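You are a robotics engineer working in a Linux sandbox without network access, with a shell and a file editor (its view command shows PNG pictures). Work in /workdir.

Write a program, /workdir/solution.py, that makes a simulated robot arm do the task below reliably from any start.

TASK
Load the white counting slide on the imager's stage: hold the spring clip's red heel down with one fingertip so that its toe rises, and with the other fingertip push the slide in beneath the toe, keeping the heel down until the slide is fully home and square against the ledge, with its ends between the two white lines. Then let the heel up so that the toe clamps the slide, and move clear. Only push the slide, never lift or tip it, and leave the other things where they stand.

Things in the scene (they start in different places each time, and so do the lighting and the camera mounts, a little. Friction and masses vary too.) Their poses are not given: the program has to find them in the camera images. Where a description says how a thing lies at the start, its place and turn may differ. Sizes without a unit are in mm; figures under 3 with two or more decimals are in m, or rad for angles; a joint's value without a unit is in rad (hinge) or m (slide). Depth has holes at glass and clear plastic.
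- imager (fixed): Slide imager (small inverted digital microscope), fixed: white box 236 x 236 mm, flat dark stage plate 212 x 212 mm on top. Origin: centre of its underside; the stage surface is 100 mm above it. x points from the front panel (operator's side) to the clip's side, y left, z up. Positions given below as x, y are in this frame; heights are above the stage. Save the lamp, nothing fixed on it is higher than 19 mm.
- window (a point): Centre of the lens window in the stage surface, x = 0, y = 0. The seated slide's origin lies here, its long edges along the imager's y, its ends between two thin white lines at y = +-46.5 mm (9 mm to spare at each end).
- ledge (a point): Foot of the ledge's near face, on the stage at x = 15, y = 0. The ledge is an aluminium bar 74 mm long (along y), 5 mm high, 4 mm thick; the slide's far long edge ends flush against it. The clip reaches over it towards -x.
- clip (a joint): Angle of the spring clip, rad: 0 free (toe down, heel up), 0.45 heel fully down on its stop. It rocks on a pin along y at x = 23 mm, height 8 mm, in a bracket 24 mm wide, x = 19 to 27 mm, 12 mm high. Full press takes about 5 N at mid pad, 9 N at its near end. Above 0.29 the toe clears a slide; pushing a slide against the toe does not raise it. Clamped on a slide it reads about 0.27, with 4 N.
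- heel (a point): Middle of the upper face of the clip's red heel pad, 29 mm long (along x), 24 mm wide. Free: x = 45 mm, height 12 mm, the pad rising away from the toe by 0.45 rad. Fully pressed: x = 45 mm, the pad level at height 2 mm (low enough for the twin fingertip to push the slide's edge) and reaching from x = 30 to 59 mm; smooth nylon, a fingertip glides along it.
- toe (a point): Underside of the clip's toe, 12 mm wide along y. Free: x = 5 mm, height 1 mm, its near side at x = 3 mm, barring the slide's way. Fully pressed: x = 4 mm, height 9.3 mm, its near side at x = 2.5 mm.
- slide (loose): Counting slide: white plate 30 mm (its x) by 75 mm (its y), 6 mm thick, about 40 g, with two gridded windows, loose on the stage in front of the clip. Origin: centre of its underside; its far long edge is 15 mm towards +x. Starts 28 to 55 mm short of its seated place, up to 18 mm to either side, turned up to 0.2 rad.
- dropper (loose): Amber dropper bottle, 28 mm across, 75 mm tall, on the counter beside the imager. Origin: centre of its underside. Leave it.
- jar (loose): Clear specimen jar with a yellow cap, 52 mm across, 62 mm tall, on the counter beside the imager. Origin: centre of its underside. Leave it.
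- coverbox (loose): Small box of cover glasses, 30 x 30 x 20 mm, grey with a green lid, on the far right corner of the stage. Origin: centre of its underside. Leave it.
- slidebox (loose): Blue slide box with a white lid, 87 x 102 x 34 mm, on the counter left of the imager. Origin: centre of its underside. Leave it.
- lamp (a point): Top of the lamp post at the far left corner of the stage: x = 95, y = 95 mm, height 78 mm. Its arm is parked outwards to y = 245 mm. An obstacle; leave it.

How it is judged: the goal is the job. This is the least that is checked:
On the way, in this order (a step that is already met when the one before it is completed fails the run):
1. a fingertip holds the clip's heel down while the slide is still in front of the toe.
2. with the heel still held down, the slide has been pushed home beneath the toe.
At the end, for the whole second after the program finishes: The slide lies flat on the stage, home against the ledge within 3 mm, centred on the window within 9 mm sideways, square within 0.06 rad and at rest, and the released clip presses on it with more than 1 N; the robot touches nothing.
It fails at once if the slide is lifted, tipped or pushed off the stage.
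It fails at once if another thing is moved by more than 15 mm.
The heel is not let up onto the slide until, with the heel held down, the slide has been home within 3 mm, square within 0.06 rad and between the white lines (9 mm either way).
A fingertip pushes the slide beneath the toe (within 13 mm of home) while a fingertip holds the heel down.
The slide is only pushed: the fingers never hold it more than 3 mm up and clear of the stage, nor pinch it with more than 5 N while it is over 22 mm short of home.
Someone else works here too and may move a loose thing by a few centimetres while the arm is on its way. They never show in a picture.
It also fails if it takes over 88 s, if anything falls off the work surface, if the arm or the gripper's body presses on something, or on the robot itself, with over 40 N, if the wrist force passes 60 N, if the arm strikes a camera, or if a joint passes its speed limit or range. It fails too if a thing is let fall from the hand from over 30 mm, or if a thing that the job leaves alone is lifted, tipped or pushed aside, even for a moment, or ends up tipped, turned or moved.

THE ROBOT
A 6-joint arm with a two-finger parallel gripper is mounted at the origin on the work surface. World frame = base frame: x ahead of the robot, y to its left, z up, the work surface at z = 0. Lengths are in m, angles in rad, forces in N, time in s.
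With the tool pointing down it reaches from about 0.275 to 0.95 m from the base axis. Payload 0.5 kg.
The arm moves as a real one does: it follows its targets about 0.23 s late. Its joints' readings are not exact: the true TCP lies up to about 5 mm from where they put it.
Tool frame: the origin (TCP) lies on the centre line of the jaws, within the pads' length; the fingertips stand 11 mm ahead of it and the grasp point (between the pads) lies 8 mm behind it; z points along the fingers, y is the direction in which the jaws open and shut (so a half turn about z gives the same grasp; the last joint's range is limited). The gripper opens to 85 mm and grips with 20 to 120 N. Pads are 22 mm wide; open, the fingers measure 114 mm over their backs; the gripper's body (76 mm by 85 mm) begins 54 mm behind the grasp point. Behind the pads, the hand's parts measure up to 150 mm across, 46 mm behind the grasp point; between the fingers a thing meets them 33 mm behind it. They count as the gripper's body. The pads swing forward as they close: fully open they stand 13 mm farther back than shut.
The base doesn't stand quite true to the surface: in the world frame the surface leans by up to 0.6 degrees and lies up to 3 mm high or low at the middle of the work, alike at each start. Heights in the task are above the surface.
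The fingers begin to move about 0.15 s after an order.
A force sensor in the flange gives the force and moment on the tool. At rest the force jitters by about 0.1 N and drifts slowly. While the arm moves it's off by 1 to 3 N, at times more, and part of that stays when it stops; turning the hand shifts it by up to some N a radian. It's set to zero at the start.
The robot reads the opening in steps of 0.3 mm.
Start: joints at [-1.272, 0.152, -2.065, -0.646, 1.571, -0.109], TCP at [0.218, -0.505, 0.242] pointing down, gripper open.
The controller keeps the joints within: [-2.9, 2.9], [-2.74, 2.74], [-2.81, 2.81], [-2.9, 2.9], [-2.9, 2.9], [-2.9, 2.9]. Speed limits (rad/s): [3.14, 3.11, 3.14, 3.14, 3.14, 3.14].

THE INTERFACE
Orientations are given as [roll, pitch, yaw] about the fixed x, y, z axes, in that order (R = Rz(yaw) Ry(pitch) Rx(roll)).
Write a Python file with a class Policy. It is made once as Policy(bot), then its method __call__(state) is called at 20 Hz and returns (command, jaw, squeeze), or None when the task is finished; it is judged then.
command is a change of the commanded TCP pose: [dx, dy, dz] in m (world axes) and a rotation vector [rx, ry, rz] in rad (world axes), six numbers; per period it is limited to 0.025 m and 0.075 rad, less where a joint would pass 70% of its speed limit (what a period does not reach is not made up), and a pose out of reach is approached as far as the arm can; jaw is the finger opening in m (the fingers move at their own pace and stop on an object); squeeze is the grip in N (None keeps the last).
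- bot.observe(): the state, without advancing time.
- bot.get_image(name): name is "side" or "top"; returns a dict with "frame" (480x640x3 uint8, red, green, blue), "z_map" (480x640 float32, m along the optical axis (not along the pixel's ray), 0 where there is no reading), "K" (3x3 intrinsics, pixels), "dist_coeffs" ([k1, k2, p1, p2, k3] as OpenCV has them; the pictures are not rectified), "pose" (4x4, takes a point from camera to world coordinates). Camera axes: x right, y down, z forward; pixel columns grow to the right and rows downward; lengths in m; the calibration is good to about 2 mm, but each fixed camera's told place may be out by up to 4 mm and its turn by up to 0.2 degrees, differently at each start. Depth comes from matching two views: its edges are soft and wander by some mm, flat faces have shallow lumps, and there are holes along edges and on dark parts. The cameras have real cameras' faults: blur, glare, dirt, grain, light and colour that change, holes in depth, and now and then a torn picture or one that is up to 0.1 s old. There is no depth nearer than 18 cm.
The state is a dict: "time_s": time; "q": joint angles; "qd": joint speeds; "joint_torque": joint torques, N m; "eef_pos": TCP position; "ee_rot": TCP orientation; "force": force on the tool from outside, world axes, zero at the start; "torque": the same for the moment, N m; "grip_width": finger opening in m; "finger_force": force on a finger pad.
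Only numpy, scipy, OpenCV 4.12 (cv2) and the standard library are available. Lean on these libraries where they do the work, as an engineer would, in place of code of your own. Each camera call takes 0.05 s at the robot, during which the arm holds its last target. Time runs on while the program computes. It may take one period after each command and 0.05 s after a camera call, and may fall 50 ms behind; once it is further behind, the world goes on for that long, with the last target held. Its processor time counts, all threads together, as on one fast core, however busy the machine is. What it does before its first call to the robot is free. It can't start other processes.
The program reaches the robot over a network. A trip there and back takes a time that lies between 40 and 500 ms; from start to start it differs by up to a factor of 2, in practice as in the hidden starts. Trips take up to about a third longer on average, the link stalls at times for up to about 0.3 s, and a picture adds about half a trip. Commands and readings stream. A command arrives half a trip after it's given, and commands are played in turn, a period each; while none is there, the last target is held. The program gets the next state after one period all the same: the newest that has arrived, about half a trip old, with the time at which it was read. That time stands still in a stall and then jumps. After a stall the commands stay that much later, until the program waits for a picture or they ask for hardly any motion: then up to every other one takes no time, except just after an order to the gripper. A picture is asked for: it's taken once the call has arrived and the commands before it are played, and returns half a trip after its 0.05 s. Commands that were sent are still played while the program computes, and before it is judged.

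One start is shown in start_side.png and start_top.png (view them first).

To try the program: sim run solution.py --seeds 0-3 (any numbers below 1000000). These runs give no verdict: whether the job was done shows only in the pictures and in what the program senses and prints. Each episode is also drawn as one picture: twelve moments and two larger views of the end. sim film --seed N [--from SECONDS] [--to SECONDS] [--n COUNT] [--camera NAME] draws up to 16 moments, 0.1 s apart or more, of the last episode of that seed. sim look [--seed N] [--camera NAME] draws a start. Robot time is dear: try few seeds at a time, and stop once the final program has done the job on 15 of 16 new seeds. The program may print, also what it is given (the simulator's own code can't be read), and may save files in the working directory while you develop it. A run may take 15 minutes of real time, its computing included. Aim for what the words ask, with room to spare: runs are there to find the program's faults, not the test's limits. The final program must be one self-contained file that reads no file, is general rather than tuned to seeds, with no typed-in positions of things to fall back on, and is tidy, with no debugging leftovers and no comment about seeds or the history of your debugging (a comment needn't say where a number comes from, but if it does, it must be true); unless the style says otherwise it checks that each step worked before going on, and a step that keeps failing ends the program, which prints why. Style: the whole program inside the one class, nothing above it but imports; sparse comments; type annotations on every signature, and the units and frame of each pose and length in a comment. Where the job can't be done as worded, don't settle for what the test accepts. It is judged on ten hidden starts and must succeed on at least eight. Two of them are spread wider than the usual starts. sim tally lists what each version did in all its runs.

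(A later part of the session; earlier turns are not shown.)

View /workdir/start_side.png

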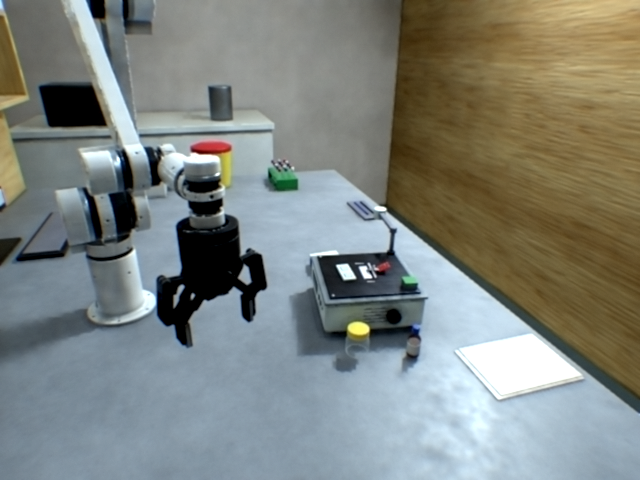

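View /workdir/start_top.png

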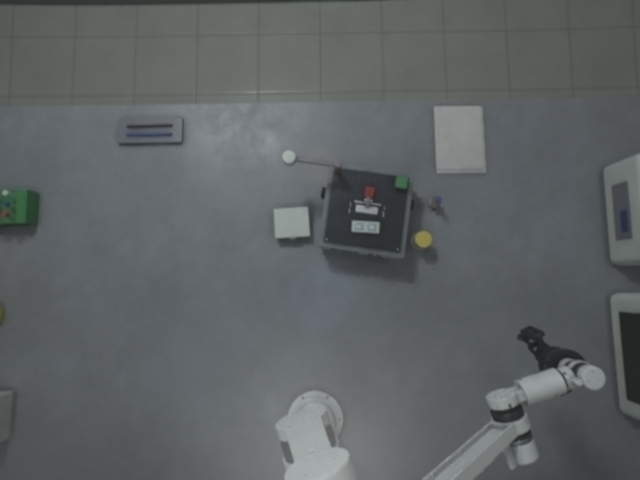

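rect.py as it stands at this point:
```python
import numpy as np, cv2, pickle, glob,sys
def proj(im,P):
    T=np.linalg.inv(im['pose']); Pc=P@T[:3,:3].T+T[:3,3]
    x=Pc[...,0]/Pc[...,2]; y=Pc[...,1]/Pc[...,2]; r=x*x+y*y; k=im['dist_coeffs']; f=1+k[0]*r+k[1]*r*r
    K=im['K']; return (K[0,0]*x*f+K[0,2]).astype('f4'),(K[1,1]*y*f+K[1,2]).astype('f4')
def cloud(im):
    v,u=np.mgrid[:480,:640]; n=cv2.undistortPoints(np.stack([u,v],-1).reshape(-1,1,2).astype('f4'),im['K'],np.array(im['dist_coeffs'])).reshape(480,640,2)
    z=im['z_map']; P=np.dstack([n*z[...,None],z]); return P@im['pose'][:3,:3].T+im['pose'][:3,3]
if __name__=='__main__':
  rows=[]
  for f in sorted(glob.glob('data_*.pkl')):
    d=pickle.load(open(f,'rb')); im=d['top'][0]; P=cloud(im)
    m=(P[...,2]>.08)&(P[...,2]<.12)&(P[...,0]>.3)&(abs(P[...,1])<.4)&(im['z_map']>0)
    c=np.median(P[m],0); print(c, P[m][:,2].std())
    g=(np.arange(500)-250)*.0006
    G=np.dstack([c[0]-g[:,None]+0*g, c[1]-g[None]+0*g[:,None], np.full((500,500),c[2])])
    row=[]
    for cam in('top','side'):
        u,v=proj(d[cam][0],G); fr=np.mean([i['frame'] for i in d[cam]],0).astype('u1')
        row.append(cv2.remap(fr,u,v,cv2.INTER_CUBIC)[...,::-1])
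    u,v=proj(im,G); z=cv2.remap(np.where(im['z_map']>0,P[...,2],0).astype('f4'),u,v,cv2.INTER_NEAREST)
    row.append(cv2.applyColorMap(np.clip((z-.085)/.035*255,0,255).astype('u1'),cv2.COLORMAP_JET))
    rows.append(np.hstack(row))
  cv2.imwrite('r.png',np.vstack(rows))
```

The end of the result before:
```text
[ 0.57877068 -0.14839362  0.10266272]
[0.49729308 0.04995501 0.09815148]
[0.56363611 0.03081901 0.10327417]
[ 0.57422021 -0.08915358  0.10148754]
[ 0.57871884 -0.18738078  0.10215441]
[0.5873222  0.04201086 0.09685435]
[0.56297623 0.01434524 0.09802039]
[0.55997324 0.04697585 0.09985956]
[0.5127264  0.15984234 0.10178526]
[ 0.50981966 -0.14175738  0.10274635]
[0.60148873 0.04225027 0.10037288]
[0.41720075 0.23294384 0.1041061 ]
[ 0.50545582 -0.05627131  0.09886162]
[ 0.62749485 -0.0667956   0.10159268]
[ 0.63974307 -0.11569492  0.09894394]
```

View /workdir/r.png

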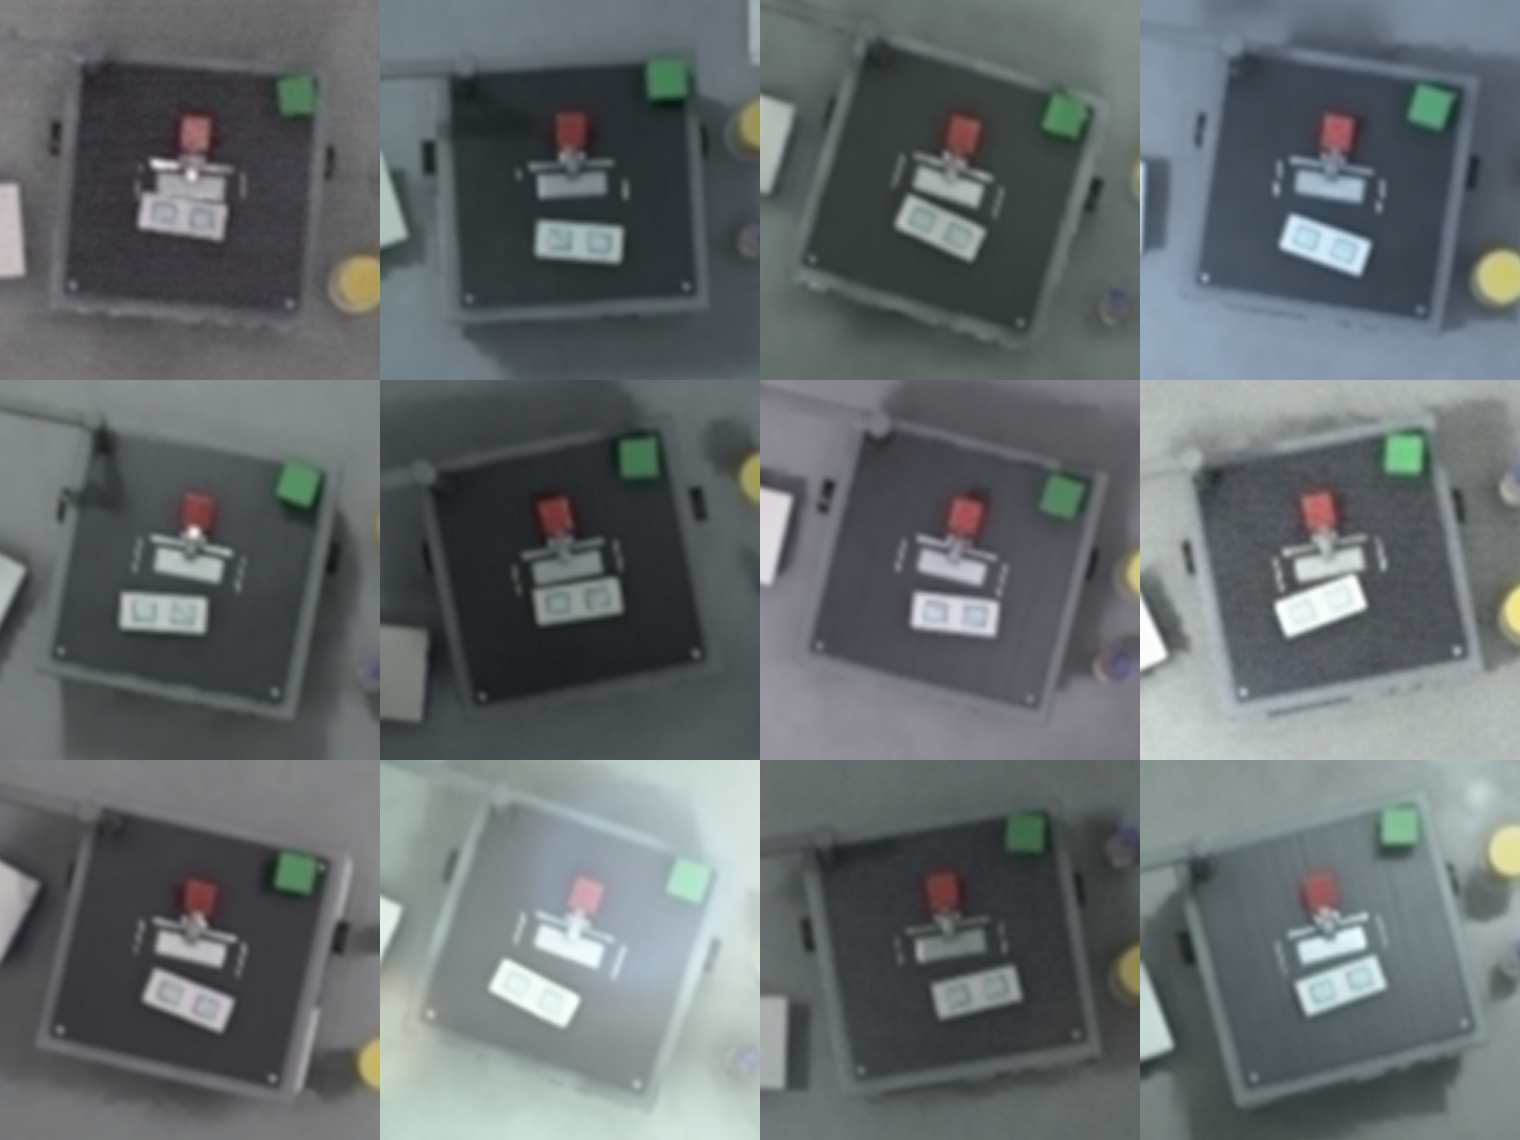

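```bash
cd /workdir; cat > vis.py <<'E'
from rect import *
from scipy.optimize import least_squares
from scipy.special import expit
import time
def rot(a): return np.array([[np.cos(a),-np.sin(a)],[np.sin(a),np.cos(a)]])
def coarse(im,fr):
    P=cloud(im); m=((im['z_map']>0)&(abs(P[...,2]-.1)<.018)).astype('u1')
    m=cv2.morphologyEx(m,cv2.MORPH_CLOSE,np.ones((5,5))); m=cv2.morphologyEx(m,cv2.MORPH_OPEN,np.ones((9,9)))
    n,lab=cv2.connectedComponents(m); red=fr[...,0]-fr[...,1:].mean(-1); best=None
    for i in range(1,n):
        pts=P[(lab==i)&(abs(P[...,2]-.1)<.018)&(im['z_map']>0)]
        if len(pts)<1500: continue
        c,s,a=cv2.minAreaRect((pts[:,:2]*1000).astype('f4'))
        if max(abs(s[0]-236),abs(s[1]-236))>40: continue
        c=np.array(c)/1000; z=np.median(pts[:,2])
        for k in range(4):
            yaw=np.radians(a)+k*np.pi/2; u,v=proj(im,np.r_[c+rot(yaw)@[.045,0],z+.012])
            sc=cv2.getRectSubPix(red.astype('f4'),(5,5),(float(u),float(v))).mean()
            if best is None or sc>best[0]: best=(sc,c,(yaw+np.pi)%(2*np.pi)-np.pi,z,s)
    return best
def view(im,fr,c,yaw,z,res=.0004,n=620):
    g=-(np.arange(n)-(n-1)/2)*res
    L=np.dstack([g[:,None]+0*g,g[None]+0*g[:,None]])@rot(yaw).T+c
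    u,v=proj(im,np.dstack([L,np.full((n,n),z)])); return cv2.remap(fr.astype('f4'),u,v,cv2.INTER_CUBIC)
if __name__=='__main__':
    A=[]
    for f in sorted(glob.glob('d/data_*.pkl')):
        d=pickle.load(open(f,'rb')); im=d['top'][0]; fr=np.median([i['frame'] for i in d['top']],0)
        b=coarse(im,fr); print(b)
        A.append(view(im,fr,b[1],b[2],b[3]))
    def nrm(a):
        g=a.mean(-1); g=g-cv2.GaussianBlur(g,(0,0),25); return g/g[70:550,70:550].std()
    ref=nrm(A[4]); mask=np.zeros((620,620),'u1'); mask[20:600,20:600]=1; mask[335:520,150:470]=0; mask[:170,450:]=0; mask[:130,:130]=0
    for it in range(2):
        B=[]
        for a in A:
            W=np.eye(2,3,dtype='f4'); _,W=cv2.findTransformECC(nrm(a),ref,W,cv2.MOTION_EUCLIDEAN,(3,100,1e-5),mask,5)
            B.append(cv2.warpAffine(nrm(a),W,(620,620))); print(W[1,0].round(3),((W@[310,310,1]-310)*.4).round(1),end=';')
        ref=np.median(B,0).astype('f4')
    o=cv2.resize(np.clip(ref*35+70,0,255).astype('u1'),None,fx=2,fy=2); cv2.imwrite('r.png',o)
E
python3 vis.py
```

View /workdir/r.png

```text
(np.float32(53.685024), array([ 0.58626758, -0.14939032]), np.float64(-0.2827157218425782), np.float64(0.10275246057821374), (242.52796936035156, 242.3751983642578))
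(np.float32(75.2155), array([0.50184683, 0.05216978]), np.float64(0.3198295680834353), np.float64(0.0981918170845224), (238.6471710205078, 240.11741638183594))
(np.float32(33.58406), array([0.56886035, 0.03162293]), np.float64(-0.3388369149679811), np.float64(0.10338421048265456), (244.3118896484375, 240.83473205566406))
(np.float32(49.980904), array([ 0.57950391, -0.09163228]), np.float64(-0.08454617670425435), np.float64(0.10151766940483187), (243.231201171875, 240.8937225341797))
(np.float32(53.698463), array([ 0.5843678 , -0.19123091]), np.float64(0.05689268176487472), np.float64(0.1021749755769985), (240.71746826171875, 239.342529296875))
(np.float32(61.733383), array([0.59174554, 0.04391518]), np.float64(-0.2864666510798983), np.float64(0.09688626901120134), (238.78988647460938, 237.5375518798828))
(np.float32(67.121506), array([0.56659814, 0.01570543]), np.float64(-0.14738119893774737), np.float64(0.09803051028732879), (236.66429138183594, 237.9247283935547))
(np.float32(60.951344), array([0.56396106, 0.04821333]), np.float64(-0.17925630770879764), np.float64(0.09988355139587357), (243.2127685546875, 241.29629516601562))
(np.float32(60.70602), array([0.51635144, 0.16350484]), np.float64(0.19639561353622037), np.float64(0.10179993417774869), (240.93865966796875, 241.0935821533203))
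(np.float32(76.777565), array([ 0.51474963, -0.14246577]), np.float64(-0.2587985378828481), np.float64(0.10279243047385589), (242.79867553710938, 239.52859497070312))
(np.float32(82.07888), array([0.60826355, 0.04485348]), np.float64(0.1972960615902899), np.float64(0.10038564560305152), (242.03561401367188, 242.09217834472656))
(np.float32(60.527763), array([0.41847015, 0.23464655]), np.float64(-0.2170002245740541), np.float64(0.10405752199327334), (241.3639373779297, 239.1717987060547))
(np.float32(35.877403), array([ 0.51048334, -0.05510849]), np.float64(-0.3187919672332278), np.float64(0.09890610634231023), (241.17037963867188, 239.51837158203125))
(np.float32(55.27577), array([ 0.63431982, -0.06611234]), np.float64(0.17147889528511406), np.float64(0.10162100058247447), (242.1704559326172, 244.99378967285156))
(np.float32(60.272995), array([ 0.64535266, -0.11530757]), np.float64(0.25555354267361396), np.float64(0.09896853215974377), (239.56912231445312, 242.41619873046875))
-0.003 [-3.5 -0.5];-0.001 [-3.  -2.4];0.002 [-4.7 -0.8];0.003 [-0.5 -2.2];0.0 [-0.  0.];-0.007 [-2.8 -0.6];-0.001 [-3.   0.6];-0.011 [-2.2  0.9];0.007 [-3.2 -1.3];0.01 [-3.3 -1.8];-0.003 [-4.1 -1.3];-0.007 [-4.2  0.9];-0.008 [-2.8 -1.2];-0.004 [-3.  -2.1];-0.007 [-4.2 -0.8];-0.005 [-3.6 -0.4];-0.002 [-3.  -2.4];0.003 [-4.7 -0.8];0.002 [-0.6 -2.2];0.0 [0. 0.];-0.007 [-2.8 -0.7];-0.002 [-3.   0.6];-0.008 [-1.9  1. ];0.007 [-3.3 -1.3];0.01 [-3.3 -1.8];-0.003 [-4.1 -1.3];-0.004 [-4.1  0.9];-0.007 [-2.7 -1.1];-0.003 [-2.9 -2.1];-0.004 [-4.1 -0.8];
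```

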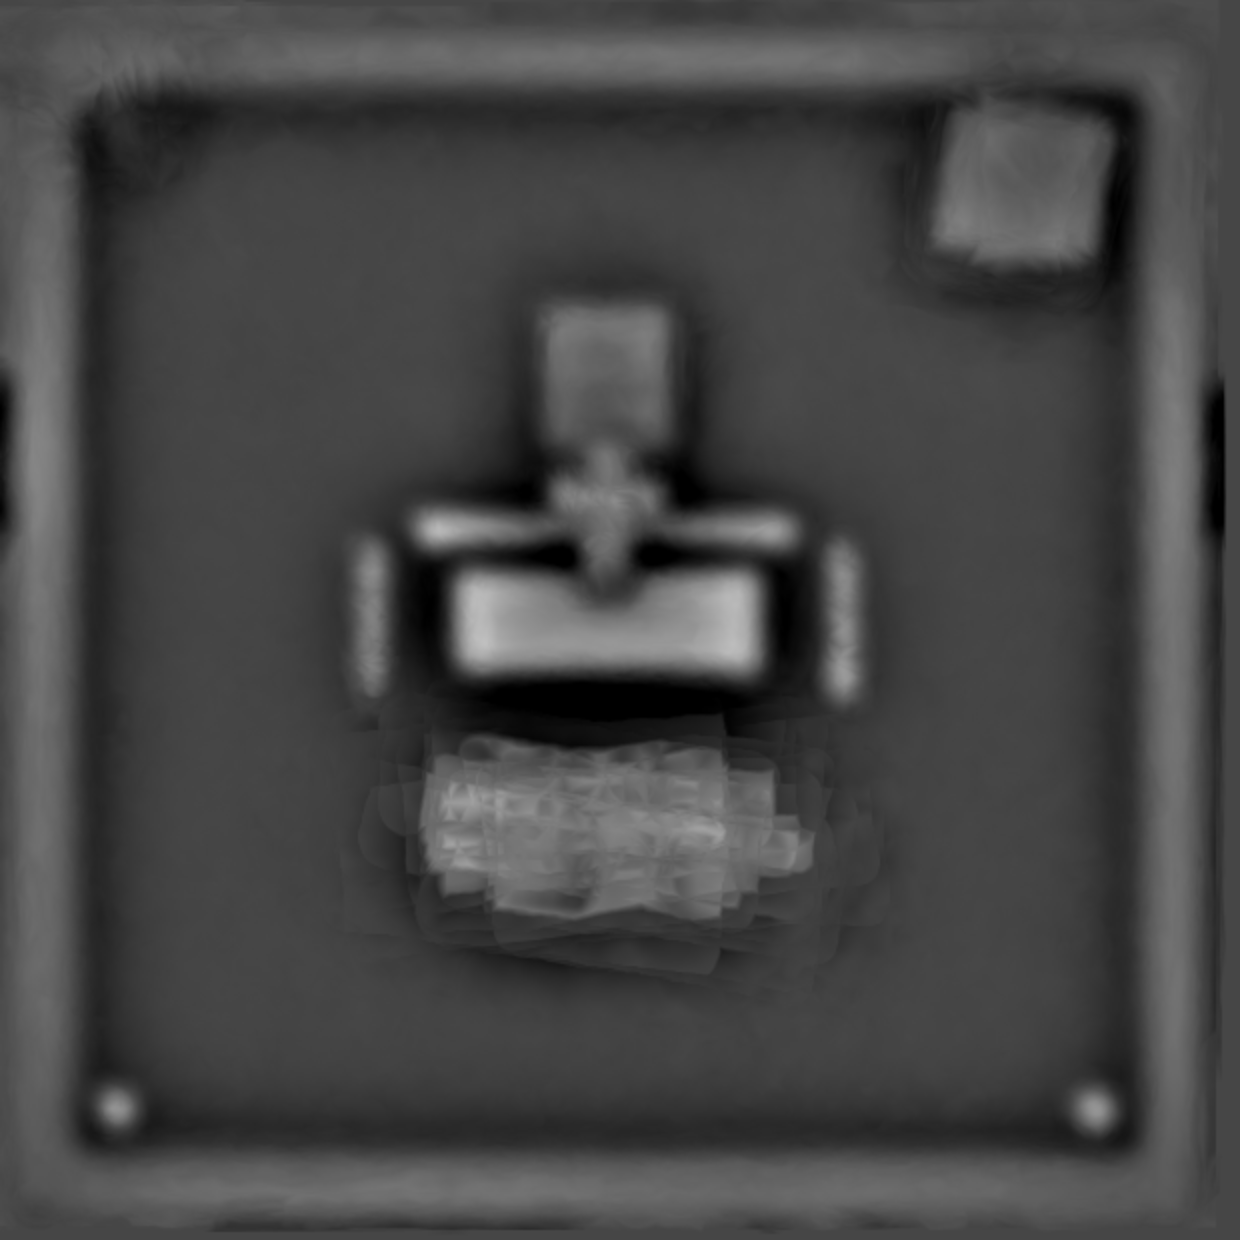

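```bash
cd /workdir; cat > fit.py <<'E'
from vis import *
def rays(im):
    v,u=np.mgrid[:480,:640]; n=cv2.undistortPoints(np.stack([u,v],-1).reshape(-1,1,2).astype('f4'),im['K'],np.array(im['dist_coeffs'])).reshape(480,640,2)
    return np.dstack([n,np.ones((480,640))])@im['pose'][:3,:3].T
def fit(im,fr,c,yaw,z,slide,extra=None):
    R=rays(im); o=im['pose'][:3,3]; s=R[...,:2]/R[...,2:]
    L=((o[:2]+s*(z-o[2])-c)@rot(yaw))*1000; s=s@rot(yaw)
    x,y=L[...,0],L[...,1]
    m=(x>-112)&(abs(y)<112)&((x<30)|((x<70)&(abs(y)<35)))
    L=L[m]; s=s[m]; g=fr[m][:,1:].mean(-1)*2/3+fr[m][:,0]/3
    X=L/100; poly=np.stack([X[:,0]**i*X[:,1]**j for i in range(5) for j in range(5-i)],1)
    Q=np.linalg.qr(poly)[0]; g=g-Q@(Q.T@g)
    def model(p,full=False):
        P=(L-p[:2])@rot(p[2]); b=p[6]
        e=p[7:] if len(p)>7 else [10.5,31,98,15.5,9.5,8]
        def box(P,cx,cy,hx,hy):
            dx=abs(P[:,0]-cx); dy=abs(P[:,1]-cy)
            return (expit((hx-dx)/b)-expit((-hx-dx)/b))*(expit((hy-dy)/b)-expit((-hy-dy)/b))
        A=np.c_[P[:,0],abs(P[:,1])]
        S=(P+6*s-p[3:5])@rot(p[5]); SA=np.c_[S[:,0],abs(S[:,1])]; sl=box(S,0,0,15,37.5)
        toe=box(P+8*s,17,0,14,5.5)
        cols=[box(P,0,0,e[0],e[1])*(1-sl)*(1-toe),box(A,0,47,16,.6)*(1-sl),box(P+5*s,17,0,2,37)*(1-toe),toe,box(P+12*s,23,0,4,12),box(P+12*s,45.5,0,13,12),
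              box(A,-e[2],e[2],2.5,2.5),1-box(P,0,0,106,106),sl*(1-toe),box(SA,0,e[3],e[4],e[4])*(1-toe),box(SA,0,e[3],e[5],e[5])*(1-toe)]
        B=np.stack(cols,1); B-=Q@(Q.T@B); a=np.linalg.solve(B.T@B+1e-6*np.eye(B.shape[1]),B.T@g); r=B@a-g
        return (r,a,sl) if full else r
    p0=np.r_[0,0,0,slide,1.0]
    if extra is not None: p0=np.r_[p0,extra]
    xs=np.r_[1,1,.02,1,1,.03,.3,np.ones(len(p0)-7)]
    res=least_squares(model,p0,x_scale=xs,loss='soft_l1',f_scale=.25*g.std(),max_nfev=20,ftol=1e-4)
    r,a,sl=model(res.x,True); D=np.zeros((480,640)); D[m]=r
    return res,1-r.var()/g.var(),a,D
def seek(im,fr,c,yaw,z):
    V=view(im,fr,c,yaw,z+.006,.002,105).mean(-1); g=-(np.arange(105)-52)*2.
    x,y=g[:,None],g[None]; V=np.where((x>-13)&((abs(y)<36)|(x>10)),np.median(V),V).astype('f4')
    t=-(np.arange(45)-22)*2.; T=np.dstack([t[:,None]+0*t,t[None]+0*t[:,None]]); best=None
    V=cv2.copyMakeBorder(V,22,22,22,22,cv2.BORDER_CONSTANT,value=float(np.median(V)))
    for a in np.arange(-.8,.81,.1):
        S=abs(T@rot(a)); i=(S[...,0]<15)&(S[...,1]<37.5); o=(S[...,0]<21)&(S[...,1]<43.5)&~i
        M=cv2.matchTemplate(V,(i/i.sum()-o/o.sum()).astype('f4'),cv2.TM_CCORR); _,mx,_,l=cv2.minMaxLoc(M)
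        if best is None or mx>best[0]: best=(mx,g[l[1]],g[l[0]],a)
    return np.array(best[1:])
if __name__=='__main__':
    np.set_printoptions(precision=3,suppress=True,linewidth=200); E=[];Ds=[]
    for f in sorted(glob.glob('d/data_*.pkl')):
        d=pickle.load(open(f,'rb')); im=d['top'][0]; fr=np.median([i['frame'] for i in d['top']],0)
        _,c,yaw,z,_=coarse(im,fr); s=seek(im,fr,c,yaw,z); t=time.time()
        res,q,a,D=fit(im,fr,c,yaw,z,s); t=time.time()-t
        sp=np.std([fit(im,i['frame'].astype(float),c,yaw,z,s)[0].x[:6] for i in d['top']],0)
        print(s,res.x,round(q,3),round(t,2),sp,a[[0,8]].round())
        E.append(fit(im,fr,c,yaw,z,s,[10.5,31,98,15.5,9.5,8])[0].x[7:]); Ds.append(view(im,D,c,yaw,z,.0008,310))
    print(np.median(E,0),np.std(E,0))
    cv2.imwrite('r.png',np.clip(np.vstack([np.hstack(Ds[i:i+5]) for i in (0,5,10)])*3+128,0,255).astype('u1'))
E
OMP_NUM_THREADS=1 python3 fit.py
```

View /workdir/r.png

```text
[-40.    6.   -0.2] [ -0.824  -1.269  -0.001 -38.487   8.49   -0.183   1.667] 0.946 0.18 [0.018 0.013 0.001 0.024 0.026 0.001] [ 83. 148.]
[-48.   -4.   -0.1] [ -2.452  -0.384  -0.003 -46.082  -2.764  -0.038   1.447] 0.958 0.23 [0.001 0.002 0.    0.005 0.003 0.   ] [ 96. 142.]
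[-34.   12.    0.1] [ -0.64   -2.305  -0.003 -33.017  14.232   0.094   1.619] 0.841 0.15 [0.004 0.004 0.    0.007 0.011 0.   ] [50. 63.]
[-30.    8.   -0.1] [ -2.218   2.174   0.003 -27.579   5.466  -0.063   1.615] 0.902 0.18 [0.042 0.04  0.001 0.056 0.038 0.002] [113. 138.]
[-52.    0.   -0.1] [ -0.32    2.616   0.006 -51.889  -2.468  -0.143   1.599] 0.952 0.14 [0.005 0.01  0.    0.015 0.004 0.   ] [ 91. 142.]
[-40.   -4.   -0.1] [ -0.858  -0.455  -0.011 -38.413  -3.934  -0.128   1.552] 0.955 0.15 [0.005 0.001 0.    0.006 0.001 0.   ] [117. 131.]
[-52.   -4.   -0.2] [  0.384  -0.648  -0.003 -53.396  -4.105  -0.188   1.596] 0.966 0.2 [0.002 0.004 0.    0.003 0.006 0.   ] [116. 176.]
[-46.   14.    0.1] [  0.562   0.26   -0.012 -46.778  13.631   0.127   1.439] 0.936 0.18 [0.    0.001 0.    0.002 0.007 0.   ] [118. 139.]
[-34.   -4.   -0.1] [ -1.422  -0.822   0.002 -31.771  -3.921  -0.049   1.592] 0.952 0.17 [0.017 0.006 0.    0.02  0.026 0.   ] [ 90. 123.]
[-42.  -14.    0.1] [ -1.887  -0.912   0.012 -40.669 -12.505   0.132   1.44 ] 0.953 0.17 [0.005 0.007 0.    0.006 0.013 0.   ] [114. 145.]
[-38.   14.    0.1] [ -1.837  -1.653  -0.001 -35.274  14.887   0.151   1.622] 0.935 0.17 [0.005 0.028 0.    0.058 0.057 0.001] [131. 195.]
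[-44.  -10.   -0.2] [  0.854  -1.651  -0.011 -45.256  -9.623  -0.151   1.493] 0.96 0.2 [0.003 0.003 0.    0.002 0.006 0.   ] [130. 150.]
[-52.   16.   -0.2] [ -1.277  -0.212  -0.01  -50.607  15.877  -0.142   1.428] 0.956 0.2 [0.106 0.029 0.    0.104 0.045 0.001] [ 89. 120.]
[-48.  -16.    0.1] [ -2.473  -0.548  -0.001 -45.897 -15.259   0.063   1.5  ] 0.951 0.21 [0.007 0.015 0.    0.033 0.025 0.001] [ 72. 110.]
[-40.    0.    0.1] [ -1.221  -1.393  -0.002 -37.66    2.048   0.083   1.327] 0.941 0.22 [0.012 0.003 0.    0.004 0.017 0.   ] [122. 128.]
[10.197 30.657 97.746 17.233 10.857  6.661] [0.322 0.46  0.237 0.558 1.924 2.268]
```

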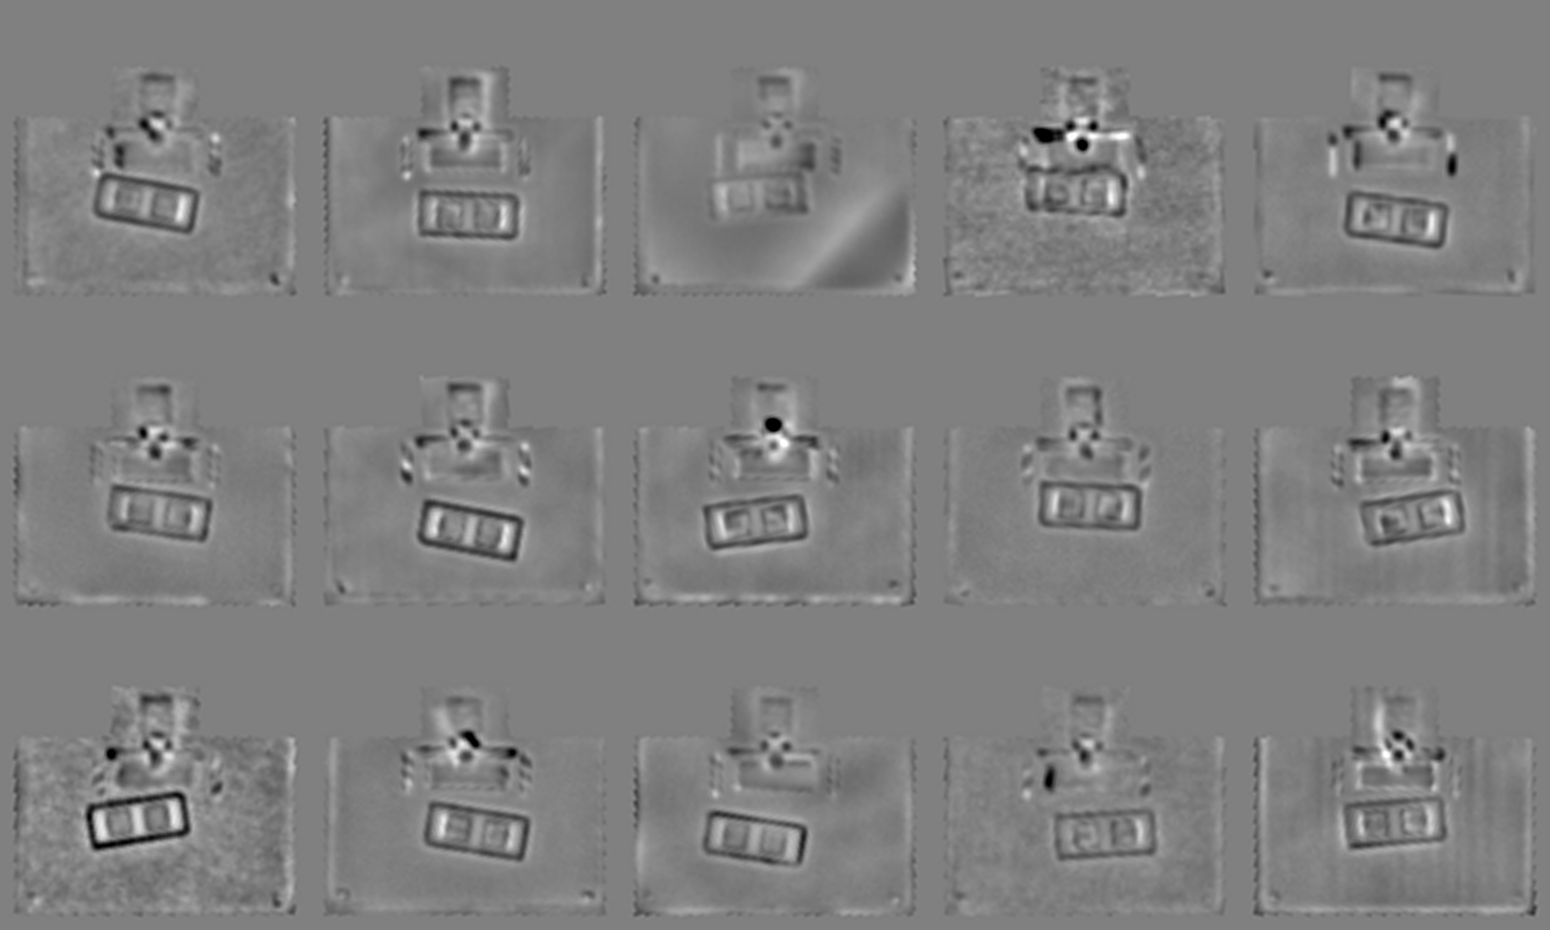

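```bash
cd /workdir; cat > base.py <<'E'
from collections.abc import Generator
from typing import Any

import cv2
import numpy as np
from scipy.optimize import least_squares
from scipy.spatial.transform import Rotation
from scipy.special import expit


class Policy:
    def __init__(self, bot: Any) -> None:
        cv2.setNumThreads(1)
        self.bot = bot
        self.state: dict = {}
        self.jaw = 85.0
        self.job = self.run()

    def __call__(self, state: dict) -> tuple | None:
        self.state = state
        try:
            step = next(self.job)
        except StopIteration:
            return None
        except RuntimeError as why:
            print(f"Stopped: {why}")
            return None
        return step, self.jaw / 1000, 40.0

    @staticmethod
    def rot(angle: float) -> np.ndarray:
        return np.array([[np.cos(angle), -np.sin(angle)], [np.sin(angle), np.cos(angle)]])

    def picture(self) -> dict:
        shots = [self.bot.get_image("top") for _ in range(3)]
        shot = shots[-1]
        pixels = np.mgrid[:640, :480].T.reshape(-1, 1, 2).astype(np.float32)
        flat = cv2.undistortPoints(pixels, shot["K"], np.asarray(shot["dist_coeffs"])).reshape(480, 640, 2)
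        return {
            "rgb": np.median([s["frame"] for s in shots], axis=0),
            "depth": np.median([s["z_map"] for s in shots], axis=0) * 1000,
            "rays": np.dstack([flat, np.ones((480, 640))]) @ shot["pose"][:3, :3].T,
            "eye": shot["pose"][:3, 3] * 1000,
        }

    def find_imager(self, pic: dict):
        points = pic["eye"] + pic["rays"] * pic["depth"][..., None]
        level = (pic["depth"] > 0) & (abs(points[..., 2] - 100) < 18)
        blobs = cv2.morphologyEx(level.astype(np.uint8), cv2.MORPH_CLOSE, np.ones((5, 5)))
        count, labels = cv2.connectedComponents(cv2.morphologyEx(blobs, cv2.MORPH_OPEN, np.ones((9, 9))))
        redness = pic["rgb"][..., 0] - pic["rgb"][..., 1:].mean(axis=2)
        best, found = 10.0, None
        for label in range(1, count):
            top = points[(labels == label) & level]
            if len(top) < 1500:
                continue
            centre, size, degrees = cv2.minAreaRect(top[:, :2].astype(np.float32))
            if np.abs(np.subtract(size, 236)).max() > 40:
                continue
            for yaw in np.radians(degrees + np.array([-180, -90, 0, 90])):
                pose = np.r_[centre, np.median(top[:, 2]), yaw]
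                heel = np.abs(self.on_stage(pic, pose, 12) - [45, 0]).max(axis=2) < 9
                if heel.any() and redness[heel].mean() - np.median(redness[labels == label]) > best:
                    best, found = redness[heel].mean() - np.median(redness[labels == label]), pose
        return found

    def on_stage(self, pic, pose, height):
        reach = (pose[2] + height - pic["eye"][2]) / pic["rays"][..., 2:]
        return (pic["eye"][:2] + pic["rays"][..., :2] * reach - pose[:2]) @ self.rot(pose[3])
E
cat > e1.py <<'E'
import sys; sys.path.insert(0,'/workdir')
E
cat base.py > e1.py; cat >> e1.py <<'E'

    def meas(s):
        st=s.state; return np.r_[(st['eef_pos'][:2]*1000-s.im[:2])@s.rot(s.im[3]), st['eef_pos'][2]*1000-s.im[2]-11, st['ee_rot'][2]-s.im[3]]
    def force(s):
        f=s.state['force']; return np.r_[f[:2]@s.rot(s.im[3]),f[2]]
    def step(s,d):
        s.cmd=s.cmd+d
        s.log.append(np.r_[s.state['time_s'],s.cmd,s.meas(),s.force(),s.state['grip_width']*1000,s.state['finger_force'],s.state['torque']])
        yield np.r_[s.rot(s.im[3])@d[:2]/1000,d[2]/1000,0,0,d[3]]
    def move(s,goal,v=250):
        d=np.array(goal,float)-s.cmd; n=int(np.ceil(max(np.linalg.norm(d[:3])/v,abs(d[3])/.9,.2)*20*1.5))
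        for w in np.diff((1-np.cos(np.linspace(0,np.pi,n+1)))/2): yield from s.step(d*w)
    def wait(s,n):
        for i in range(n): yield from s.step(np.zeros(4))
    def touch(s,d,v,th,mx):
        f0=s.force(); d=np.r_[d,0.]
        for i in range(int(mx/v*20)):
            if -(s.force()-f0)@d[:3]>th: break
            yield from s.step(d*v/20)
        print('hit',s.state['time_s'],s.cmd.round(2),s.meas().round(2),(s.force()-f0).round(1))
        yield from s.wait(15)
        print('   ',s.meas().round(2),(s.force()-f0).round(1),s.state['grip_width'])
    def run(s):
        import pickle,time
        s.log=[]; s.im=s.find_imager(s.picture()); print(s.im); s.cmd=s.meas()
        R=Rotation.from_euler('xyz',[np.pi,0,s.state['ee_rot'][2]])*Rotation.from_euler('xyz',s.state['ee_rot']).inv()
        yield np.r_[0,0,0,R.as_rotvec()]
        s.jaw=50
        yield from s.move([42,0,110,0],400); yield from s.move([42,0,12,0]); yield from s.wait(15); print(s.cmd,s.meas(),s.state['q'])
        yield from s.touch([0,0,-1],4,4,25)
        yield from s.move(s.cmd+[0,0,3,0]); yield from s.wait(12); c=s.cmd.copy()
        yield from s.touch([-1,0,0],5,4,25)
        yield from s.move(s.cmd+[5,0,0,0]); yield from s.wait(12)
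        yield from s.touch([0,1,0],5,4,25)
        yield from s.move(c); s.jaw=66; yield from s.wait(20)
        yield from s.touch([0,0,-1],4,4,25)
        yield from s.move(c+[0,0,50,0]); yield from s.wait(10)
        pickle.dump(np.array(s.log),open('log.pkl','wb'))
E
sim run e1.py --seeds 4; ls pics
python3 -c "
import pickle,numpy as np
np.set_printoptions(precision=2,suppress=True,linewidth=200,threshold=99999)
L=pickle.load(open('log.pkl','rb'));print(L[::3,:14])"
```

```text
seed 4: ran (22.27 s, 0.09 s of it while the program computed)
  peaks (forces smoothed over 0.04 s; joint_speed as a share of its limit): {'wrist_N': 17.28, 'joint_speed': 0.27}
  printed:
    [ 5.90999512e+02  4.49514389e+01  9.68357487e+01 -2.91819339e-01]
    [ 4.20000000e+01 -2.44546881e-29  1.20000000e+01 -1.34815096e-33] [ 4.25984264e+01 -3.47483027e-01  1.34724803e+01  1.99180044e-06] [-0.04352652  0.51541787 -1.93777681 -0.88522335  1.5701021   0.24828982]
    hit 8.3 [42.  -0.  -3.6 -0. ] [42.36 -0.38 -1.37  0.  ] [-4.4 -0.2  5. ]
        [42.41 -0.33 -1.48  0.  ] [-10.5  -2.2  13.1] 0.049965999999999997
    hit 10.5 [39.25 -0.   -0.6  -0.  ] [42.29 -0.35 -1.42 -0.  ] [ 6.   0.3 -4.9]
        [38.51 -0.47 -1.22 -0.  ] [  8.2   2.6 -13.5] 0.049965999999999997
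    hit 15.65 [44.25 17.5  -0.6  -0.  ] [ 4.458e+01  1.450e+01 -2.000e-02 -0.000e+00] [-0.9 -4.1  1.6]
        [44.69 14.66 -0.29 -0.  ] [-2.  -8.5  2.9] 0.049965999999999997
    hit 19.3 [42.  0. -7. -0.] [42.38 -0.37 -4.85  0.  ] [-3.8 -1.8  4.8]
        [42.45 -0.31 -4.95  0.  ] [-9.5 -3.3 12.3] 0.065919
seed 4 drawn, picture: /workdir/pics/film_16_4.png
1 run
film_16_4.png
part_0_0.png
[[   0.49 -198.96 -632.85  133.77   -0.87 -199.05 -633.65  134.06   -0.87    0.02    0.43    0.06   85.48    0.  ]
 [   0.65 -195.54 -623.88  133.44   -0.86 -198.98 -633.76  134.2    -0.87   -0.11    0.47    0.02   85.48    0.  ]
 [   0.79 -188.15 -604.46  132.71   -0.83 -198.57 -633.82  134.44   -0.87    0.28    0.09   -0.03   74.95    0.  ]
 [   0.95 -177.02 -575.23  131.61   -0.79 -194.57 -625.99  134.83   -0.86    0.52   -0.28   -1.1    52.37    0.  ]
 [   1.1  -162.54 -537.2   130.18   -0.74 -187.85 -606.64  133.69   -0.83    0.45    0.14    0.91   49.97    0.  ]
 [   1.24 -145.2  -491.67  128.47   -0.68 -177.77 -580.63  132.82   -0.8     1.27   -0.51    0.58   49.97    0.  ]
 [   1.39 -125.6  -440.18  126.54   -0.61 -163.79 -545.27  131.65   -0.75    0.44    0.72   -2.14   49.97    0.  ]
 [   1.55 -104.39 -384.48  124.44   -0.53 -147.6  -503.35  130.2    -0.69    0.43   -1.38   -0.8    49.97    0.  ]
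 [   1.7   -82.31 -326.48  122.26   -0.45 -129.6  -457.47  128.5    -0.63    0.41   -0.94   -0.67   49.97    0.  ]
 [   1.84  -60.1  -268.14  120.07   -0.37 -110.33 -408.06  126.72   -0.56    2.48   -0.14    0.53   49.97    0.  ]
 [   2.    -38.51 -211.46  117.94   -0.29  -88.35 -348.66  126.09   -0.48    1.63   -1.13    2.28   49.97    0.  ]
 [   2.15  -18.3  -158.36  115.95   -0.22  -68.88 -290.8   122.52   -0.4    -0.41    1.32    0.36   49.97    0.  ]
 [   2.3    -0.13 -110.66  114.16   -0.15  -47.35 -234.69  120.66   -0.32    1.56    0.39   -0.72   49.97    0.  ]
 [   2.44   15.36  -69.97  112.63   -0.1   -28.   -183.97  119.08   -0.25    1.83   -0.87    0.4    49.97    0.  ]
 [   2.59   27.65  -37.69  111.42   -0.05   -8.84 -134.39  117.87   -0.18    1.29   -1.15   -0.14   49.97    0.  ]
 [   2.75   36.33  -14.9   110.56   -0.02    7.96  -88.6   116.13   -0.12    1.72   -0.56    0.67   49.97    0.  ]
 [   2.9    41.09   -2.4   110.09   -0.     20.89  -53.11  114.76   -0.07    2.24    0.63    1.24   49.97    0.  ]
 [   3.05   42.     -0.    108.33    0.     30.65  -26.66  113.55   -0.03    2.38   -0.24   -1.71   49.97    0.  ]
 [   3.2    42.     -0.     85.5     0.     37.8   -10.35  112.     -0.01    3.6     0.19    0.04   49.97    0.  ]
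 [   3.35   42.     -0.     48.32    0.     40.42   -3.71  108.19   -0.      2.95    0.81    0.99   49.97    0.  ]
 [   3.5    42.     -0.     18.56    0.     45.26   -0.73   94.75   -0.      2.57    0.36    1.24   49.97    0.  ]
 [   3.65   42.     -0.     12.     -0.     45.5    -0.16   63.79   -0.      1.49    0.69   -1.97   49.97    0.  ]
 [   3.8    42.     -0.     12.     -0.     44.51   -0.29   33.6    -0.      2.57   -0.51   -0.26   49.97    0.  ]
 [   3.95   42.     -0.     12.     -0.     43.6    -0.39   19.11   -0.      1.6    -0.6    -0.29   49.97    0.  ]
 [   3.97   42.     -0.     12.     -0.     43.54   -0.39   18.43   -0.      2.36   -0.75   -0.52   49.97    0.  ]
 [   4.25   42.     -0.     12.     -0.     42.96   -0.28   14.45   -0.      2.75   -0.39    0.12   49.97    0.  ]
 [   4.4    42.     -0.     11.8    -0.     42.6    -0.35   13.47    0.      2.48   -0.39    0.37   49.97    0.  ]
 [   4.55   42.     -0.     11.2    -0.     42.43   -0.38   13.02    0.      2.56   -0.04    0.09   49.97    0.  ]
 [   4.69   42.     -0.     10.6    -0.     42.38   -0.4    12.65    0.      2.7    -0.12    0.07   49.97    0.  ]
 [   4.85   42.     -0.     10.     -0.     42.31   -0.41   12.02    0.      2.66   -0.16    0.66   49.97    0.  ]
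 [   5.     42.     -0.      9.4    -0.     42.29   -0.42   11.42    0.      2.51    0.09    0.22   49.97    0.  ]
 [   5.16   42.     -0.      8.8    -0.     42.28   -0.42   10.78    0.      2.38    0.23   -0.11   49.97    0.  ]
 [   5.3    42.     -0.      8.2    -0.     42.28   -0.42   10.22    0.      2.52    0.04    0.41   49.97    0.  ]
 [   5.44   42.     -0.      7.6    -0.     42.28   -0.42    9.66    0.      2.15    0.14    0.33   49.97    0.  ]
 [   5.61   42.     -0.      7.     -0.     42.28   -0.42    8.99    0.      2.5     0.15    0.21   49.97    0.  ]
 [   5.74   42.     -0.      6.4    -0.     42.28   -0.42    8.46    0.      2.67   -0.07    0.36   49.97    0.  ]
 [   5.9    42.     -0.      5.8    -0.     42.28   -0.42    7.82    0.      2.3    -0.2     0.4    49.97    0.  ]
 [   6.04   42.     -0.      5.2    -0.     42.28   -0.43    7.26    0.      2.48    0.12   -0.03   49.97    0.  ]
 [   6.2    42.     -0.      4.6    -0.     42.28   -0.42    6.62    0.      2.64    0.09    0.12   49.97    0.  ]
 [   6.35   42.     -0.      4.     -0.     42.28   -0.43    6.02    0.      2.35   -0.88    0.44   49.97    0.  ]
 [   6.5    42.     -0.      3.4    -0.     42.28   -0.42    5.42    0.      2.38   -0.35    0.33   49.97    0.  ]
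 [   6.66   42.     -0.      2.8    -0.     42.28   -0.42    4.79    0.      2.34   -0.71    0.57   49.97    0.  ]
 [   6.79   42.     -0.      2.2    -0.     42.28   -0.43    4.26    0.      2.61   -0.5     0.35   49.97    0.  ]
 [   6.95   42.     -0.      1.6    -0.     42.28   -0.42    3.62    0.      2.96   -0.23    0.66   49.97    0.  ]
 [   7.1    42.     -0.      1.     -0.     42.28   -0.42    3.02    0.      2.67   -0.65    0.55   49.97    0.  ]
 [   7.26   42.     -0.      0.4    -0.     42.28   -0.42    2.39    0.      2.89   -0.12    0.65   49.97    0.  ]
 [   7.4    42.     -0.     -0.2    -0.     42.28   -0.43    1.82    0.      2.92    0.05    0.42   49.97    0.  ]
 [   7.55   42.     -0.     -0.8    -0.     42.27   -0.42    1.22    0.      2.51   -0.09    0.29   49.97    0.  ]
 [   7.7    42.     -0.     -1.4    -0.     42.28   -0.42    0.62    0.      2.56   -0.1    -0.16   49.97    0.  ]
 [   7.85   42.     -0.     -2.     -0.     42.28   -0.42    0.02    0.      2.89    0.13   -0.12   49.97    0.  ]
 [   7.99   42.     -0.     -2.6    -0.     42.28   -0.42   -0.54    0.      2.5     0.58   -0.12   49.97    0.  ]
 [   8.16   42.     -0.     -3.2    -0.     42.28   -0.43   -1.21    0.      2.84    0.18   -0.21   49.97    0.  ]
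 [   8.3    42.     -0.     -3.6    -0.     42.36   -0.38   -1.37    0.     -1.88   -0.61    5.34   49.97    2.64]
 [   8.45   42.     -0.     -3.6    -0.     42.39   -0.35   -1.44    0.     -5.49   -1.73   10.42   49.97    5.26]
 [   8.6    42.     -0.     -3.6    -0.     42.4    -0.33   -1.47    0.     -7.07   -2.53   12.41   49.97    6.29]
 [   8.75   42.     -0.     -3.6    -0.     42.41   -0.33   -1.48    0.     -7.54   -2.41   13.03   49.97    6.59]
 [   8.9    42.     -0.     -3.6    -0.     42.41   -0.33   -1.48    0.     -7.67   -2.69   13.31   49.97    6.67]
 [   9.05   42.     -0.     -3.4    -0.     42.41   -0.33   -1.48    0.     -8.     -2.6    13.43   49.97    6.69]
 [   9.2    42.     -0.     -1.35   -0.     42.41   -0.33   -1.48    0.     -7.74   -2.65   13.55   49.97    6.7 ]
 [   9.35   42.     -0.     -0.6    -0.     42.41   -0.33   -1.48    0.     -7.95   -2.82   13.49   49.97    6.7 ]
 [   9.5    42.     -0.     -0.6    -0.     42.41   -0.33   -1.48    0.     -7.68   -2.82   13.4    49.97    6.7 ]
 [   9.64   42.     -0.     -0.6    -0.     42.39   -0.33   -1.48    0.     -6.47   -2.6    14.24   49.97    7.06]
 [   9.8    42.     -0.     -0.6    -0.     42.38   -0.34   -1.49    0.     -5.91   -2.41   14.45   49.97    7.22]
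 [   9.95   41.75   -0.     -0.6    -0.     42.38   -0.33   -1.49    0.     -5.56   -2.6    14.32   49.97    7.27]
 [  10.1    41.     -0.     -0.6    -0.     42.38   -0.34   -1.49    0.     -5.51   -2.27   14.56   49.97    7.28]
 [  10.25   40.25   -0.     -0.6    -0.     42.38   -0.34   -1.48    0.     -5.64   -2.42   14.57   49.97    7.28]
 [  10.4    39.5    -0.     -0.6    -0.     42.37   -0.3    -1.48    0.     -4.98   -3.42   14.39   49.97    7.16]
 [  10.55   39.25   -0.     -0.6    -0.     42.25   -0.36   -1.41   -0.      2.03   -1.61    8.82   49.97    4.29]
 [  10.7    39.25   -0.     -0.6    -0.     42.15   -0.41   -1.37   -0.      5.92   -0.37    5.31   49.97    2.61]
 [  10.85   39.25   -0.     -0.6    -0.     41.71   -0.46   -1.34   -0.      6.      0.34    3.7    49.97    1.88]
 [  10.99   39.25   -0.     -0.6    -0.     39.98   -0.43   -1.29   -0.      4.83    0.52    2.44   49.97    1.23]
 [  11.15   39.25   -0.     -0.6    -0.     38.8    -0.45   -1.25   -0.      3.6    -0.18    1.38   49.97    0.58]
 [  11.3    40.5    -0.     -0.6    -0.     38.46   -0.48   -1.21   -0.      2.28   -0.11    0.39   49.97    0.08]
 [  11.44   43.92   -0.     -0.6    -0.     38.44   -0.49   -1.07   -0.      2.14    0.05    0.39   49.97    0.  ]
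 [  11.6    44.25   -0.     -0.6    -0.     38.26   -0.54   -1.22    0.      2.31   -0.06    0.1    49.97    0.16]
 [  11.75   44.25   -0.     -0.6    -0.     41.33    0.25    1.22    0.      2.63    0.2    -0.21   49.97    0.  ]
 [  11.9    44.25   -0.     -0.6    -0.     43.52    0.81    1.96    0.      2.31   -0.68    0.31   49.97    0.  ]
 [  12.05   44.25   -0.     -0.6    -0.     43.65    0.84    0.58    0.      2.43   -0.42    0.1    49.97    0.  ]
 [  12.2    44.25    0.5    -0.6    -0.     43.89    0.82    0.21    0.      2.56    0.13   -0.07   49.97    0.  ]
 [  12.3    44.25    1.25   -0.6    -0.     44.15    0.37    0.17    0.      2.45   -0.27   -0.13   49.97    0.  ]
 [  12.49   44.25    2.     -0.6    -0.     44.44    0.13    0.11    0.      2.36    0.05    0.13   49.97    0.  ]
 [  12.66   44.25    2.75   -0.6    -0.     44.63    0.18    0.08    0.      2.27    0.36    0.28   49.97    0.  ]
 [  12.8    44.25    3.5    -0.6    -0.     44.85    0.23    0.08   -0.      2.41   -0.25    0.25   49.97    0.  ]
 [  12.95   44.25    4.25   -0.6    -0.     45.09    0.29    0.08   -0.      2.09   -0.25    0.25   49.97    0.  ]
 [  13.1    44.25    5.     -0.6    -0.     45.22    0.66    0.07   -0.      2.11   -0.12    0.14   49.97    0.  ]
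 [  13.25   44.25    5.75   -0.6    -0.     44.9     2.32    0.07   -0.      2.37    0.05    0.43   49.97    0.  ]
 [  13.4    44.25    6.5    -0.6    -0.     44.66    3.72    0.07   -0.      2.2    -0.18    0.3    49.97    0.  ]
 [  13.55   44.25    7.25   -0.6    -0.     44.56    4.75    0.07   -0.      2.39   -0.46   -0.13   49.97    0.  ]
 [  13.7    44.25    8.     -0.6    -0.     44.53    5.58    0.07   -0.      2.07    0.09   -0.05   49.97    0.  ]
 [  13.85   44.25    8.75   -0.6    -0.     44.52    6.35    0.07    0.      2.57   -0.23   -0.04   49.97    0.  ]
 [  14.     44.25    9.5    -0.6    -0.     44.52    7.1     0.07    0.      2.6    -0.06    0.22   49.97    0.  ]
 [  14.14   44.25   10.25   -0.6    -0.     44.52    7.81    0.07    0.      2.62   -0.21    0.28   49.97    0.  ]
 [  14.3    44.25   11.     -0.6    -0.     44.53    8.6     0.08    0.      2.3    -0.33   -0.35   49.97    0.  ]
 [  14.46   44.25   11.75   -0.6    -0.     44.52    9.39    0.07   -0.      2.51   -0.55    0.25   49.97    0.  ]
 [  14.6    44.25   12.5    -0.6    -0.     44.53   10.1     0.07   -0.      2.48   -0.6     0.23   49.97    0.  ]
 [  14.75   44.25   13.25   -0.6    -0.     44.52   10.85    0.07   -0.      2.62   -0.52    0.06   49.97    0.  ]
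 [  14.9    44.25   14.     -0.6    -0.     44.52   11.6     0.07   -0.      2.57   -0.39   -0.12   49.97    0.  ]
 [  15.05   44.25   14.75   -0.6    -0.     44.52   12.35    0.07   -0.      2.78   -1.15   -0.15   49.97    0.  ]
 [  15.19   44.25   15.5    -0.6    -0.     44.52   13.06    0.07   -0.      2.74   -0.86   -0.24   49.97    0.  ]
 [  15.36   44.25   16.25   -0.6    -0.     44.52   13.89    0.07   -0.      2.61   -0.83   -0.13   49.97    0.  ]
 [  15.5    44.25   17.     -0.6    -0.     44.53   14.43    0.04   -0.      2.11   -2.31    0.63   49.97    0.98]
 [  15.65   44.25   17.5    -0.6    -0.     44.58   14.5    -0.02   -0.      1.59   -4.31    1.54   49.97    1.92]
 [  15.8    44.25   17.5    -0.6    -0.     44.63   14.6    -0.14   -0.      1.06   -6.76    2.19   49.97    3.18]
 [  15.95   44.25   17.5    -0.6    -0.     44.67   14.64   -0.25   -0.      0.82   -8.3     2.38   49.97    3.79]
 [  16.09   44.25   17.5    -0.6    -0.     44.68   14.65   -0.28   -0.      0.69   -8.51    2.48   49.97    3.97]
 [  16.25   44.25   17.5    -0.6    -0.     44.69   14.65   -0.28   -0.      0.35   -8.72    2.55   49.97    4.02]
 [  16.4    44.1    16.33   -0.6    -0.     44.69   14.66   -0.29   -0.      0.53   -8.65    2.84   49.97    4.03]
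 [  16.55   42.56    4.38   -0.6    -0.     44.69   14.65   -0.29   -0.      0.4    -8.82    2.61   49.97    4.04]
 [  16.7    42.      0.     -0.6    -0.     44.69   14.57   -0.32   -0.      0.13   -6.33    1.88   49.97    2.88]
 [  16.85   42.      0.     -0.6    -0.     43.98   10.77   -1.34    0.      2.23    2.84    2.64   49.97    1.43]
 [  17.     42.      0.     -0.6    -0.     42.08    3.91   -1.44    0.      2.03   -0.25    0.23   62.01    0.  ]
 [  17.15   42.      0.     -0.6    -0.     42.17    1.03   -0.57    0.      2.11   -0.11    0.15   65.92    0.  ]
 [  17.3    42.      0.     -0.6    -0.     42.29    0.1    -0.16    0.      2.22   -0.     -0.     65.92    0.  ]
 [  17.45   42.      0.     -0.6    -0.     42.27   -0.23   -0.05    0.      2.51    0.16   -0.06   65.92    0.  ]
 [  17.6    42.      0.     -0.6    -0.     42.27   -0.34    0.02    0.      2.77    0.06    0.03   65.92    0.  ]
 [  17.76   42.      0.     -1.     -0.     42.27   -0.39    0.06   -0.      2.74    0.33    0.08   65.92    0.  ]
 [  17.89   42.      0.     -1.6    -0.     42.28   -0.41    0.07   -0.      2.6     0.46   -0.03   65.92    0.  ]
 [  18.06   42.      0.     -2.2    -0.     42.38   -0.39    0.15   -0.      2.61    0.16    0.29   65.92    0.  ]
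 [  18.19   42.      0.     -2.8    -0.     42.51   -0.35    0.25   -0.      2.69   -0.05    0.08   65.92    0.  ]
 [  18.35   42.      0.     -3.4    -0.     42.69   -0.32    0.38   -0.      3.05   -0.34   -0.33   65.92    0.  ]
 [  18.5    42.      0.     -4.     -0.     42.86   -0.27    0.47   -0.      2.59   -0.22    0.09   65.92    0.  ]
 [  18.65   42.      0.     -4.6    -0.     42.69   -0.31   -1.08   -0.      2.1    -0.43    0.11   65.92    0.  ]
 [  18.8    42.      0.     -5.2    -0.     42.5    -0.36   -2.63   -0.      2.2    -0.23    0.15   65.92    0.  ]
 [  18.96   42.      0.     -5.8    -0.     42.17   -0.44   -3.76    0.      2.43   -0.47    0.25   65.92    0.  ]
 [  19.1    42.      0.     -6.4    -0.     42.24   -0.42   -4.34   -0.      2.63   -0.45    0.37   65.92    0.  ]
 [  19.25   42.      0.     -7.     -0.     42.35   -0.38   -4.82    0.      0.     -0.88    3.5    65.92    1.64]
 [  19.4    42.      0.     -7.     -0.     42.4    -0.35   -4.9     0.     -3.82   -2.25    8.49   65.92    4.07]
 [  19.55   42.      0.     -7.     -0.     42.44   -0.32   -4.94    0.     -5.93   -2.74   11.14   65.92    5.46]
 [  19.7    42.      0.     -7.     -0.     42.45   -0.32   -4.95    0.     -6.64   -3.32   11.94   65.92    5.88]
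 [  19.85   42.      0.     -7.     -0.     42.45   -0.32   -4.96    0.     -6.82   -3.12   12.25   65.92    6.  ]
 [  20.     42.      0.     -7.     -0.     42.45   -0.32   -4.96    0.     -7.08   -2.95   12.43   65.92    6.04]
 [  20.15   42.      0.     14.92   -0.     42.45   -0.31   -4.96    0.     -7.03   -3.16   12.47   65.92    6.04]
 [  20.31   42.      0.     46.61   -0.     42.24   -0.43   -4.78    0.      5.11    0.26    2.67   65.92    1.18]
 [  20.45   42.     -0.     49.4    -0.     37.91   -1.52    5.64    0.      2.44   -0.41   -0.41   65.92    0.  ]
 [  20.6    42.     -0.     49.4    -0.     39.92   -1.01   31.34    0.      3.02   -0.86    0.81   65.92    0.  ]
 [  20.75   42.     -0.     49.4    -0.     41.22   -0.68   43.55    0.      2.22   -0.53   -0.02   65.92    0.  ]]
```

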